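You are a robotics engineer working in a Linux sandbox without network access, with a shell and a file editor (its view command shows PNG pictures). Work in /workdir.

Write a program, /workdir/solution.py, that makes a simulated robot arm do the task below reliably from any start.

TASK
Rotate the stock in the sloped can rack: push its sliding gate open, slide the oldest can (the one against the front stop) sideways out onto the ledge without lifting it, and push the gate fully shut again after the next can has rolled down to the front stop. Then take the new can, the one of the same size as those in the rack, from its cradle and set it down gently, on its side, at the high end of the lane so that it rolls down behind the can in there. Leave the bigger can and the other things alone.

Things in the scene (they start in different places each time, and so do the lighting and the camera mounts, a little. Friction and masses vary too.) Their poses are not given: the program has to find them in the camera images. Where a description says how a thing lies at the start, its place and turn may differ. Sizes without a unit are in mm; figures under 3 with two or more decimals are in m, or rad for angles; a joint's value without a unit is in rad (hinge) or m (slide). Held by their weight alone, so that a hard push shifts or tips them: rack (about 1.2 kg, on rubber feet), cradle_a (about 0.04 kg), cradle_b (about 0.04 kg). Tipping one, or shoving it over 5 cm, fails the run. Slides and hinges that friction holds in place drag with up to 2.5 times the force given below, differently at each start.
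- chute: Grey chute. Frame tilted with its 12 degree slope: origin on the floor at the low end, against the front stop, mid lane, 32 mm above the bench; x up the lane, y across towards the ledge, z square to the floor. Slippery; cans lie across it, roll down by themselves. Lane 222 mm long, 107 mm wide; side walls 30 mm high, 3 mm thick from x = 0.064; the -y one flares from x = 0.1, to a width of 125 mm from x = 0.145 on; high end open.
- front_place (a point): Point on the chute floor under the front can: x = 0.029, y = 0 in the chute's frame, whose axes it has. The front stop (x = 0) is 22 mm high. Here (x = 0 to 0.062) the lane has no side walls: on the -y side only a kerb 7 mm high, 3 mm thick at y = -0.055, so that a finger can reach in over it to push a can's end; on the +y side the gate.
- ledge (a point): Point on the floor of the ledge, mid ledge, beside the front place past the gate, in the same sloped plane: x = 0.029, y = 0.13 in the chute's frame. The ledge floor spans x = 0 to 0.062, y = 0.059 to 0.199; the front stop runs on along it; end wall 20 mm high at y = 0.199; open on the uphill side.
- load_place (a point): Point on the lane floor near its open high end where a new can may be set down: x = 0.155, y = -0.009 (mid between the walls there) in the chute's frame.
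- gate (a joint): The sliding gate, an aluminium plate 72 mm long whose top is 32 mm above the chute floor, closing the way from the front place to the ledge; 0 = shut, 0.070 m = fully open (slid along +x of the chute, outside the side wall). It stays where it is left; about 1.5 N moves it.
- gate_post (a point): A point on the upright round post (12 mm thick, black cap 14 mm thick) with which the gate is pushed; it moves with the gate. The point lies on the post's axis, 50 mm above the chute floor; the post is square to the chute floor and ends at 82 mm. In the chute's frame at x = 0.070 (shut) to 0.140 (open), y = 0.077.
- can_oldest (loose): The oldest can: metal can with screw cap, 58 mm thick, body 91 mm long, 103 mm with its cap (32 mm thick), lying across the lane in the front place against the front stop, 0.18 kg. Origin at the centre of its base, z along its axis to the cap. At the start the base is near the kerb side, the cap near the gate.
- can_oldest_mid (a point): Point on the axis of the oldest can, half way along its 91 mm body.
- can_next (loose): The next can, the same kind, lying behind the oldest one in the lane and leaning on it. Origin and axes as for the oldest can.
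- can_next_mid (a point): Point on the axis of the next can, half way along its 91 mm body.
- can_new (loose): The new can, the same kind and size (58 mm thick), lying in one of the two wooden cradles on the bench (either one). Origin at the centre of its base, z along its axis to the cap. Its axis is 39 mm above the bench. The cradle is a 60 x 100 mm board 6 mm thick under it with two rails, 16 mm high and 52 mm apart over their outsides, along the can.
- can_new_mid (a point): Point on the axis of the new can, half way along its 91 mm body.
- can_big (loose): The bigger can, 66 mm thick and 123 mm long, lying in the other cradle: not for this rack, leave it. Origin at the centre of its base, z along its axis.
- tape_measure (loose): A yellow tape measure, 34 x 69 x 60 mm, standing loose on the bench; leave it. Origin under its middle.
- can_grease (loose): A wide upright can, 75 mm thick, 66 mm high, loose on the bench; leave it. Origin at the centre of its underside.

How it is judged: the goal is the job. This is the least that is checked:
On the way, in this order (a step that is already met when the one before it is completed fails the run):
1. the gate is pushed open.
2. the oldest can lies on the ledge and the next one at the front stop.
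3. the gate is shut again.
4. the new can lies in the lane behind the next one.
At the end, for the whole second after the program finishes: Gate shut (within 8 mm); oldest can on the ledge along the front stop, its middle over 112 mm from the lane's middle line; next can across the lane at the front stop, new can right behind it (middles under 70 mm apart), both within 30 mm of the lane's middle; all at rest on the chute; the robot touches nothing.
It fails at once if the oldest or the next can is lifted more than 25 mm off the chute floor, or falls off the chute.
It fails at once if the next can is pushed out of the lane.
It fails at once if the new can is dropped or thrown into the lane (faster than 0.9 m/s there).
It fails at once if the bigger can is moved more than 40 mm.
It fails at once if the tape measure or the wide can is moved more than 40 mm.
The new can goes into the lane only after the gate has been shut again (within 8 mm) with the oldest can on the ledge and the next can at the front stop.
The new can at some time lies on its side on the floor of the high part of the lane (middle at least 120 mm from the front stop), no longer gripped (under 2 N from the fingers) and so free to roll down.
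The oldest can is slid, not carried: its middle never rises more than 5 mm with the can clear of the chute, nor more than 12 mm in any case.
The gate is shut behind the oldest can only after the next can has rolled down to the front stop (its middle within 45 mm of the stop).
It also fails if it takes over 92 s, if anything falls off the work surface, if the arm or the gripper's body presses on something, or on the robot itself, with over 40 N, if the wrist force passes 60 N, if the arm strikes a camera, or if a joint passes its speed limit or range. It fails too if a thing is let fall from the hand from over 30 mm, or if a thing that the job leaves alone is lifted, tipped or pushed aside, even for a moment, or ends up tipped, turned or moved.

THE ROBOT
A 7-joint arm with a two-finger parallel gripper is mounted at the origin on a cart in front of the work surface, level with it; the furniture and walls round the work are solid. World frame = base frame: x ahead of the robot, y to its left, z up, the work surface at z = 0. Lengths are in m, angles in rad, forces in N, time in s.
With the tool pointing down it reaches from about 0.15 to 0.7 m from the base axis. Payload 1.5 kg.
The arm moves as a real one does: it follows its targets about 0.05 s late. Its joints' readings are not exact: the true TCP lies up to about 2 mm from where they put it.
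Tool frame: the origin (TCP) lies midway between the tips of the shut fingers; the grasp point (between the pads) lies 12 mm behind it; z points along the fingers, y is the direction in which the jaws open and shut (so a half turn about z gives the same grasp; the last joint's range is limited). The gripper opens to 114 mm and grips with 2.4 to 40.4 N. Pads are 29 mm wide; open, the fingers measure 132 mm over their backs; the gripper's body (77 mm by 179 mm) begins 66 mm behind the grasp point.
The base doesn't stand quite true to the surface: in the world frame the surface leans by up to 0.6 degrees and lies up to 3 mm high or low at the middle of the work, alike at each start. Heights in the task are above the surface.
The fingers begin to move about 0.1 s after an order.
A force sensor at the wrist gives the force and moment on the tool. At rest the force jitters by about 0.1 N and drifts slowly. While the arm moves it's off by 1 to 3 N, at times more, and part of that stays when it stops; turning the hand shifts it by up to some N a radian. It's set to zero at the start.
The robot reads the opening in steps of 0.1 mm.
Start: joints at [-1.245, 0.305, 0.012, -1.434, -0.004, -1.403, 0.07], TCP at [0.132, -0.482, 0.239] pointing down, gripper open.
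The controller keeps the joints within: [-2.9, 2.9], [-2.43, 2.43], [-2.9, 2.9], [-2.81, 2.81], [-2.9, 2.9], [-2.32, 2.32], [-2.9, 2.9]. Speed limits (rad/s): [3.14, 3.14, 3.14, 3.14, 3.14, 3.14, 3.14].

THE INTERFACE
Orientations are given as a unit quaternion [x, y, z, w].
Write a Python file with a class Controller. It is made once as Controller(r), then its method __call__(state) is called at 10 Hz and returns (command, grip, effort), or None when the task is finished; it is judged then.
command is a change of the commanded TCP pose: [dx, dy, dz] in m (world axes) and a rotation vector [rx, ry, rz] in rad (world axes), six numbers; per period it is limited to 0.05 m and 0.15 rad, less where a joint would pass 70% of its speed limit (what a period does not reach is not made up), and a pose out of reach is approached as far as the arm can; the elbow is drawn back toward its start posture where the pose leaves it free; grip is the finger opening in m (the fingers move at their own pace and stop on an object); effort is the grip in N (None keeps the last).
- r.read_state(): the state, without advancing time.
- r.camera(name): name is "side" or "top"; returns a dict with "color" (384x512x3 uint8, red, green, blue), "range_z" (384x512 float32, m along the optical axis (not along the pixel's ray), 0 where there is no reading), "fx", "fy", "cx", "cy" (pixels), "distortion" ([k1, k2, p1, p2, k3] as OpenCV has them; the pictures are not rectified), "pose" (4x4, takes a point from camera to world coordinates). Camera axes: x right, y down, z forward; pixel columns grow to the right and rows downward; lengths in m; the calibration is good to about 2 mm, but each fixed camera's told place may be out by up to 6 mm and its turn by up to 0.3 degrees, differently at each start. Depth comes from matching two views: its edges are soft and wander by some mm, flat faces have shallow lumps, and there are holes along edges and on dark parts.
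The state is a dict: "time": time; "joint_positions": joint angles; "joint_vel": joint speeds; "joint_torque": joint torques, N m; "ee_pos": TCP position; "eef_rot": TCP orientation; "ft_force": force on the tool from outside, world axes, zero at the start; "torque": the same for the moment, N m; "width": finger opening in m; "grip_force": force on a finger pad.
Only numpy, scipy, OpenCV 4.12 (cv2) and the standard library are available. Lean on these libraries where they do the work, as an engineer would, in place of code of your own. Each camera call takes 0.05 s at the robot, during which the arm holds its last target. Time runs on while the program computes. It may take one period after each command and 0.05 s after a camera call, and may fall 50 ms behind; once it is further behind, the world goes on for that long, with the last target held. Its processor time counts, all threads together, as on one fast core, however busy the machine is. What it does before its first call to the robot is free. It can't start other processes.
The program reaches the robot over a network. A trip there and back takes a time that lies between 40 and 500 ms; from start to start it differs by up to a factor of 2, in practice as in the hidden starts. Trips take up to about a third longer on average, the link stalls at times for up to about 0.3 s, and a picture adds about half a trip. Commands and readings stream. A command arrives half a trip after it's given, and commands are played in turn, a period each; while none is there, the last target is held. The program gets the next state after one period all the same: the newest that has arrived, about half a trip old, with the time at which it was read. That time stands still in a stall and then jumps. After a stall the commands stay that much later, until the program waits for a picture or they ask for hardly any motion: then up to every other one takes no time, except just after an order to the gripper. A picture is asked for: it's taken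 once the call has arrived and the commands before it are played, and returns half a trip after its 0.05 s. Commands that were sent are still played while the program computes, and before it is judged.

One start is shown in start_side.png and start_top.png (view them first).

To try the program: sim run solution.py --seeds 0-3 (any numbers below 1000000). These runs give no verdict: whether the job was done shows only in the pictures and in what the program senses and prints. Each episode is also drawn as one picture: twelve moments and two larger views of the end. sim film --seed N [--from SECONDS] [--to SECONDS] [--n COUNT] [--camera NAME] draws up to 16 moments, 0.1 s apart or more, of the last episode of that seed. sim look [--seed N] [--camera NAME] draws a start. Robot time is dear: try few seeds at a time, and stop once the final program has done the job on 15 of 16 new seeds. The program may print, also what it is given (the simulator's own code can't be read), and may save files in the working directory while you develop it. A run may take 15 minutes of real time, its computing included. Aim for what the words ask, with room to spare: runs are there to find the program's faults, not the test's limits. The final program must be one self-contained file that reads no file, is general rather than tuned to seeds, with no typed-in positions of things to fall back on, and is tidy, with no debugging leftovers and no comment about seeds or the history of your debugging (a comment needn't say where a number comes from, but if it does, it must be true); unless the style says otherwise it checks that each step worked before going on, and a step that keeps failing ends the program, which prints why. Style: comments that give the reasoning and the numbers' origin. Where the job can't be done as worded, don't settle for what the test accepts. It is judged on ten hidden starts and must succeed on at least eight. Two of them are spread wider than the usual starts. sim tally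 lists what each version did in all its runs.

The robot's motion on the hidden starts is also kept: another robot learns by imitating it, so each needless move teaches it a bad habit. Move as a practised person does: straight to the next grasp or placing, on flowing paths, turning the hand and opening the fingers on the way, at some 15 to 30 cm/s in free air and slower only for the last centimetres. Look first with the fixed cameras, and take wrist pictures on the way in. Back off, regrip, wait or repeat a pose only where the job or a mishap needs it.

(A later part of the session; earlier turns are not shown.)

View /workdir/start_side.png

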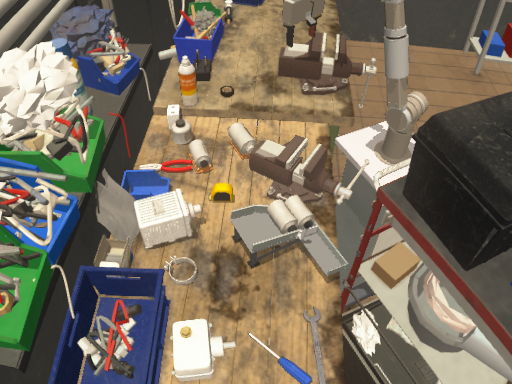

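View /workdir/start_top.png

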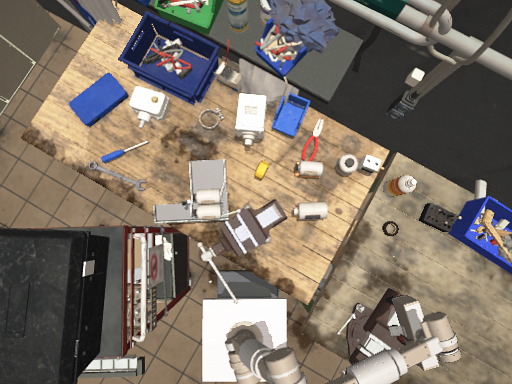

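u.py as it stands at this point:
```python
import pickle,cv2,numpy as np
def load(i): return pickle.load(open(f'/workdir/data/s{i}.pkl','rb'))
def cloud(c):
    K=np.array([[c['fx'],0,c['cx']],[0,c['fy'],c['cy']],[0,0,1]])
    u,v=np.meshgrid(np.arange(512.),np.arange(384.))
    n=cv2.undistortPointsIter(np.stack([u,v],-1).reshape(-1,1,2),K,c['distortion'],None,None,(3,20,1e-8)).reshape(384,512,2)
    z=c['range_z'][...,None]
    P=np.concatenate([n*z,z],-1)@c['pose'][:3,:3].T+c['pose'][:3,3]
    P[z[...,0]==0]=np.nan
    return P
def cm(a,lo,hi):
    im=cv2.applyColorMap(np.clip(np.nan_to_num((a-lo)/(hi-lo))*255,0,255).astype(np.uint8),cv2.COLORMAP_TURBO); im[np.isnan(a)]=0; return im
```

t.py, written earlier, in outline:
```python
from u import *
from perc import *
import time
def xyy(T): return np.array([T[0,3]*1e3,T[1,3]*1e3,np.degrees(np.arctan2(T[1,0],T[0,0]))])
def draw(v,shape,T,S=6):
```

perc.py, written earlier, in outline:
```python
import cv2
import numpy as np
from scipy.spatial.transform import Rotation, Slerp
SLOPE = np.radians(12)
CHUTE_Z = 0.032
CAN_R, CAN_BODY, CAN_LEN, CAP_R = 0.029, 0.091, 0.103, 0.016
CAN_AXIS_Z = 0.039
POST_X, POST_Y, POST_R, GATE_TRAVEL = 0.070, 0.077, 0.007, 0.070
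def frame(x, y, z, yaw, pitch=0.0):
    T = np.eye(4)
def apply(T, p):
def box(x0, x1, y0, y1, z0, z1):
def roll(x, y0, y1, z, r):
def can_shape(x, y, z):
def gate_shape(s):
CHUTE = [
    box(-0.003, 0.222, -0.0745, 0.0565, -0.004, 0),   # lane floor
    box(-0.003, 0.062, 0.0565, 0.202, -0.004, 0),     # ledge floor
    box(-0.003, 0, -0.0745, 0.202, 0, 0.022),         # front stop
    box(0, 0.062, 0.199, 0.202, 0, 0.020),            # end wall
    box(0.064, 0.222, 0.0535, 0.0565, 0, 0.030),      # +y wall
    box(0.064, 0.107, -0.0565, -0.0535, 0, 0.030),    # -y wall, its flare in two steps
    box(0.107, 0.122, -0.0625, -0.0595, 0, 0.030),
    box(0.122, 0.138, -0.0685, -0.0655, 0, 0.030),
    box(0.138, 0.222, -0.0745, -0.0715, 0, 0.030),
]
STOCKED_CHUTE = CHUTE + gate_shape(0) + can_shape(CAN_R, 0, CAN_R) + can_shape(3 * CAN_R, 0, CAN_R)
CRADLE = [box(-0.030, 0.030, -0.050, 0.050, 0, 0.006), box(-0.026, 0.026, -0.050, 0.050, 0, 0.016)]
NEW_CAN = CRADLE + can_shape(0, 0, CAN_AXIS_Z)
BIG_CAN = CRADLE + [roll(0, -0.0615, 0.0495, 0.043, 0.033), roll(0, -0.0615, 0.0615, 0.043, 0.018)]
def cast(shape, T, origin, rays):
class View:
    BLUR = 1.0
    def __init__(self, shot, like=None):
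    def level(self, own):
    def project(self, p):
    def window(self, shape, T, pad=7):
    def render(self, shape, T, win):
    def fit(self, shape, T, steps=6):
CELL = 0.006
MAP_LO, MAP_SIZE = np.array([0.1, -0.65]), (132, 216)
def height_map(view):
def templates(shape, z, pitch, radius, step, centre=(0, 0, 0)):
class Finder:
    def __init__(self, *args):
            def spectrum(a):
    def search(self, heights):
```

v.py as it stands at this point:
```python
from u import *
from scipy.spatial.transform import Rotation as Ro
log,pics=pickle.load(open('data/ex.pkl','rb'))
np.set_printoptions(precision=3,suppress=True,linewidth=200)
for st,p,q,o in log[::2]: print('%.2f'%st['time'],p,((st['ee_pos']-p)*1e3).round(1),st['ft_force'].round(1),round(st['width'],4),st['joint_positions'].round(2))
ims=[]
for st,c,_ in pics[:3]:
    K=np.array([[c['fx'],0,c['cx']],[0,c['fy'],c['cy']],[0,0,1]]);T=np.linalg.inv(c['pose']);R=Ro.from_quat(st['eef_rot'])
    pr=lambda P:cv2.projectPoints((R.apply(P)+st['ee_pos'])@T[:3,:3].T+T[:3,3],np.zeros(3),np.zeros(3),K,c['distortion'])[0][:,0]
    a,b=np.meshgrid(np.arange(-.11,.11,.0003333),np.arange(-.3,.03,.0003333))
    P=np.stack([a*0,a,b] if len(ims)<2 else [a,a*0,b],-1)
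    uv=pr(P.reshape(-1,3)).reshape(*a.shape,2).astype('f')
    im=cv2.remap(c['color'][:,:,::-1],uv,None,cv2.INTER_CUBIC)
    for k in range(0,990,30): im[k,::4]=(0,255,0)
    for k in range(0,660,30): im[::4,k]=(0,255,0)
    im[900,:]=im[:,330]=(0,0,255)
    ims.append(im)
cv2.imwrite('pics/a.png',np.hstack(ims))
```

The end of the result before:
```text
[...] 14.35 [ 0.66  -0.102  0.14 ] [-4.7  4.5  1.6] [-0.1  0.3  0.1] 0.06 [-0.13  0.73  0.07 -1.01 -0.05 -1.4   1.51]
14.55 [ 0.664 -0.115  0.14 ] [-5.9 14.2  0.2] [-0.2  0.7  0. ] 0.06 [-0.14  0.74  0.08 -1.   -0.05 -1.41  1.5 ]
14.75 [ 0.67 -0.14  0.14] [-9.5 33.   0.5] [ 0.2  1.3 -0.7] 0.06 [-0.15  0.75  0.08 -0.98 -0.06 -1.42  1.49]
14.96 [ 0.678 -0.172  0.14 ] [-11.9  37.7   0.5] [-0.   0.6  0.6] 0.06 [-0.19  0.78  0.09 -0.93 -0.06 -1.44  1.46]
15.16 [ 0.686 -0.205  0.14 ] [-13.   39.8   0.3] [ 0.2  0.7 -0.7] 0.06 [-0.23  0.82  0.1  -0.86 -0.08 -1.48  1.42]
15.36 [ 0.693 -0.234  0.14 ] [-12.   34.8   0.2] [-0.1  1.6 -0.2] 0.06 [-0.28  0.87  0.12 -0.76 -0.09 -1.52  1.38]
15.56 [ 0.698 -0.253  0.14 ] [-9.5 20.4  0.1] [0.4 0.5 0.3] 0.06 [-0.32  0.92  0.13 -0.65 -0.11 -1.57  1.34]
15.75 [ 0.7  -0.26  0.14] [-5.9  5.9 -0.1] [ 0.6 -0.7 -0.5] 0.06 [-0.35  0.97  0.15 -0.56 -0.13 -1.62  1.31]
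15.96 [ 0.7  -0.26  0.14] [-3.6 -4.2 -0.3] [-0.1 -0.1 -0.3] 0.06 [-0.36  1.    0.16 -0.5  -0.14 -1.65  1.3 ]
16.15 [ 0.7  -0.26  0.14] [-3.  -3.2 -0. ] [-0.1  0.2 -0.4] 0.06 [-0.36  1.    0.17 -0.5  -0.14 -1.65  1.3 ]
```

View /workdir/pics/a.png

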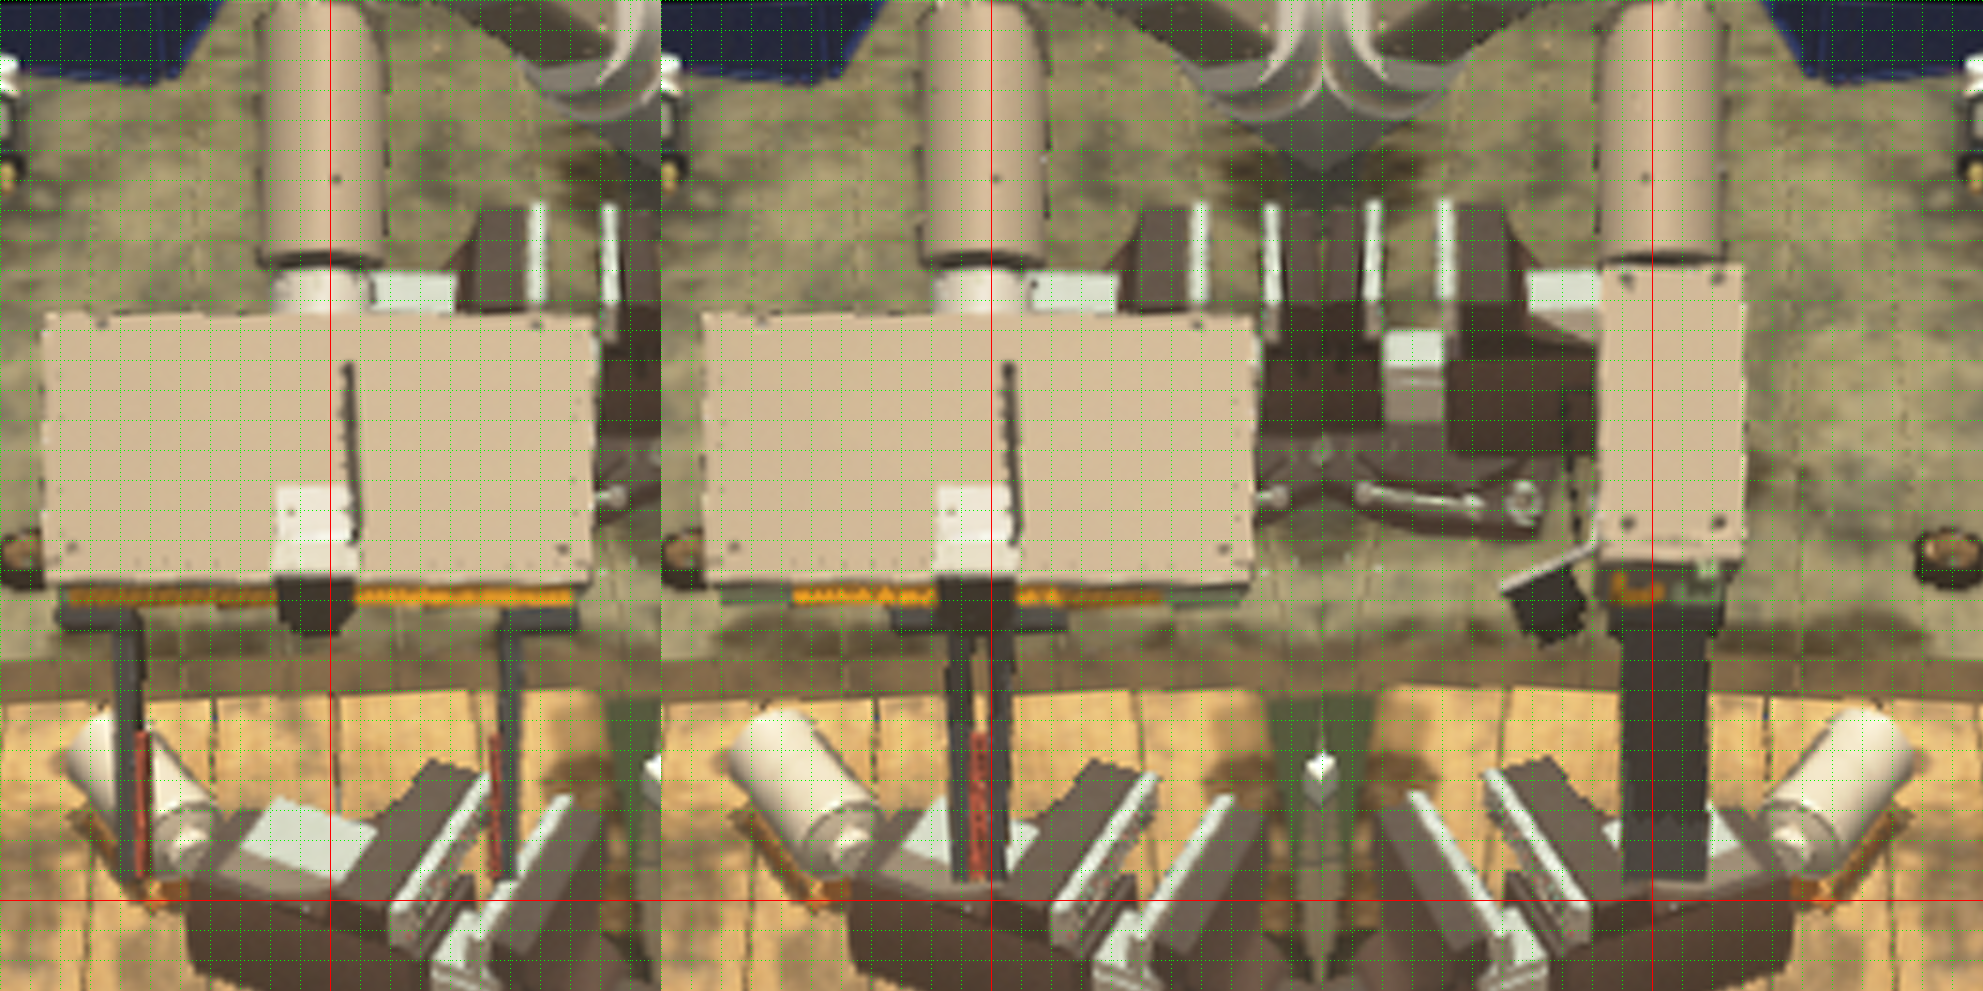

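```bash
cd /workdir; cat > k.py <<'E'
from u import *
from scipy.spatial.transform import Rotation as Ro
from scipy.optimize import least_squares
log,pics=pickle.load(open('data/ex.pkl','rb'))
Q=np.array([l[0]['joint_positions'] for l in log]);P=np.array([l[0]['ee_pos'] for l in log]);Z=Ro.from_quat([l[0]['eef_rot'] for l in log]).as_matrix()[:,:,2]
def fk(p):
    R=Ro.identity(len(Q));x=np.zeros((len(Q),3))
    for k,(ax,sg,off) in enumerate([('z',1,[0,0,p[0]]),('y',1,[0,0,0]),('z',1,[p[4],p[6],p[1]]),('y',-1,[0,0,0]),('z',1,[p[5],0,p[2]]),('y',-1,[0,0,0]),('z',1,[0,0,p[3]])]):
        R=R*Ro.from_euler(ax,sg*Q[:,k]);x=x+R.apply(off)
    return x,R.as_matrix()[:,:,2]
r=least_squares(lambda p:(fk(p)[0]-P).ravel(),[.3,.4,.4,.3,0,0,0]);print(r.x,abs(r.fun).max(),abs(fk(r.x)[1]-Z).max())
E
python3 k.py
cat > v.py <<'E'
from t import *
import perc
from scipy.ndimage import map_coordinates
fc=Finder(STOCKED_CHUTE,CHUTE_Z,SLOPE,0.2,6,(0.09,0.05,0))
acc={k:[] for k in('t0','t32','s0','s32','can')}
for i in range(16):
    d=load(i);top,side=View(d['top']),View(d['side']);h=height_map(top)
    A,_=top.fit(STOCKED_CHUTE,fc.pose(fc.search(h)));B,_=side.fit(STOCKED_CHUTE,A)
    mn=fn.search(h);mb=fb.search(h);N,_=top.fit(NEW_CAN,fn.pose(np.where(mn<cv2.erode(mb,np.ones((5,5))),mn,1)))
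    x,y=np.meshgrid(np.arange(.24,-.03,-.0005),np.arange(.22,-.11,-.0005),indexing='ij')
    def rect(v,T,z): 
        uv=v.project(apply(T,np.dstack([x,y,x*0+z]))).reshape(*x.shape,2).astype('f');return cv2.remap(v.color[:,:,::-1],uv,None,cv2.INTER_CUBIC)
    acc['t0'].append(rect(top,A,0));acc['t32'].append(rect(top,A,.03));acc['s0'].append(rect(side,B,0));acc['s32'].append(rect(side,B,.03));acc['can'].append(rect(top,N@frame(-.1,-.05,0,0),.039))
ims=[]
for k in acc:
    im=np.mean(acc[k],0).astype(np.uint8)
    for r in range(0,540,20): im[r,::5]=(0,255,0)
    for c in range(0,660,20): im[::5,c]=(0,255,0)
    if k=='can': im[280,::2]=im[::2,340]=(0,0,255)
    else: im[480,::2]=im[::2,440]=(0,0,255)
    ims.append(im)
cv2.imwrite('pics/a.png',np.vstack([np.hstack(ims[:3]),np.hstack(ims[3:]+[ims[0]*0])]))
E
python3 v.py
```

View /workdir/pics/a.png

```text
[ 0.20562885  0.45763267  0.35161932  0.3025356   0.02190054  0.03144348
 -0.03671816] 0.01765922397125616 6.106226635438361e-16
```

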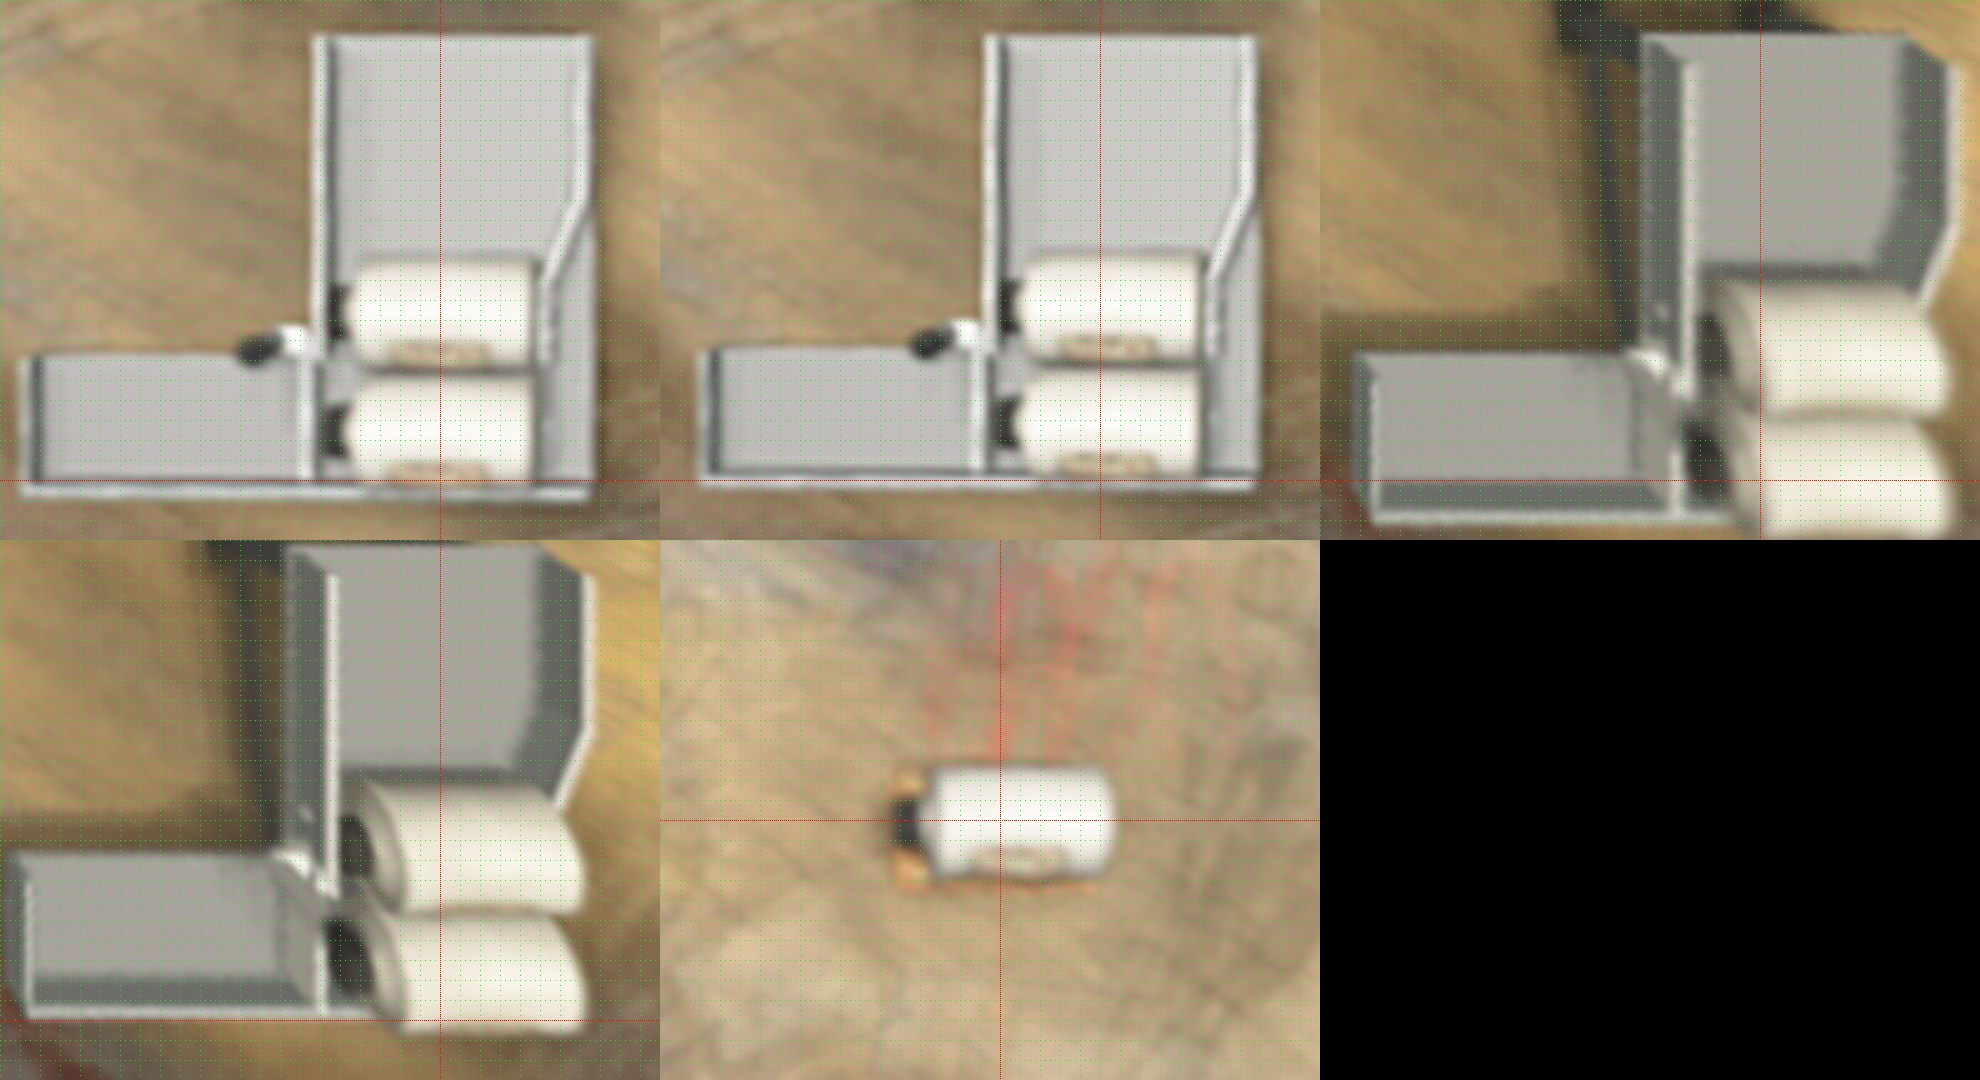

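```bash
cd /workdir; cat > k.py <<'E'
from u import *
from scipy.spatial.transform import Rotation as Ro
from scipy.optimize import least_squares
log,pics=pickle.load(open('data/ex.pkl','rb'))
Q=np.array([l[0]['joint_positions'] for l in log]);P=np.array([l[0]['ee_pos'] for l in log])
R=Ro.identity(len(Q));A=[]
for k,(ax,sg) in enumerate([('z',1),('y',1),('z',1),('y',-1),('z',1),('y',-1),('z',1)]):
    R=R*Ro.from_euler(ax,sg*Q[:,k]);A.append(R.as_matrix())
A=np.concatenate(A,2).reshape(-1,21)
x=np.linalg.lstsq(A,P.ravel(),rcond=1e-9)[0];print(x.reshape(7,3).round(4),abs(A@x-P.ravel()).max())
E
python3 k.py
```

View /workdir/pics/film_17_8.png

```text
[[ 0.      0.0288  0.202 ]
 [-0.      0.0288  0.2192]
 [ 0.     -0.0281  0.2192]
 [-0.     -0.0281  0.1859]
 [ 0.     -0.0174  0.1859]
 [-0.     -0.0174  0.1597]
 [ 0.     -0.      0.1597]] 8.881784197001252e-16
```

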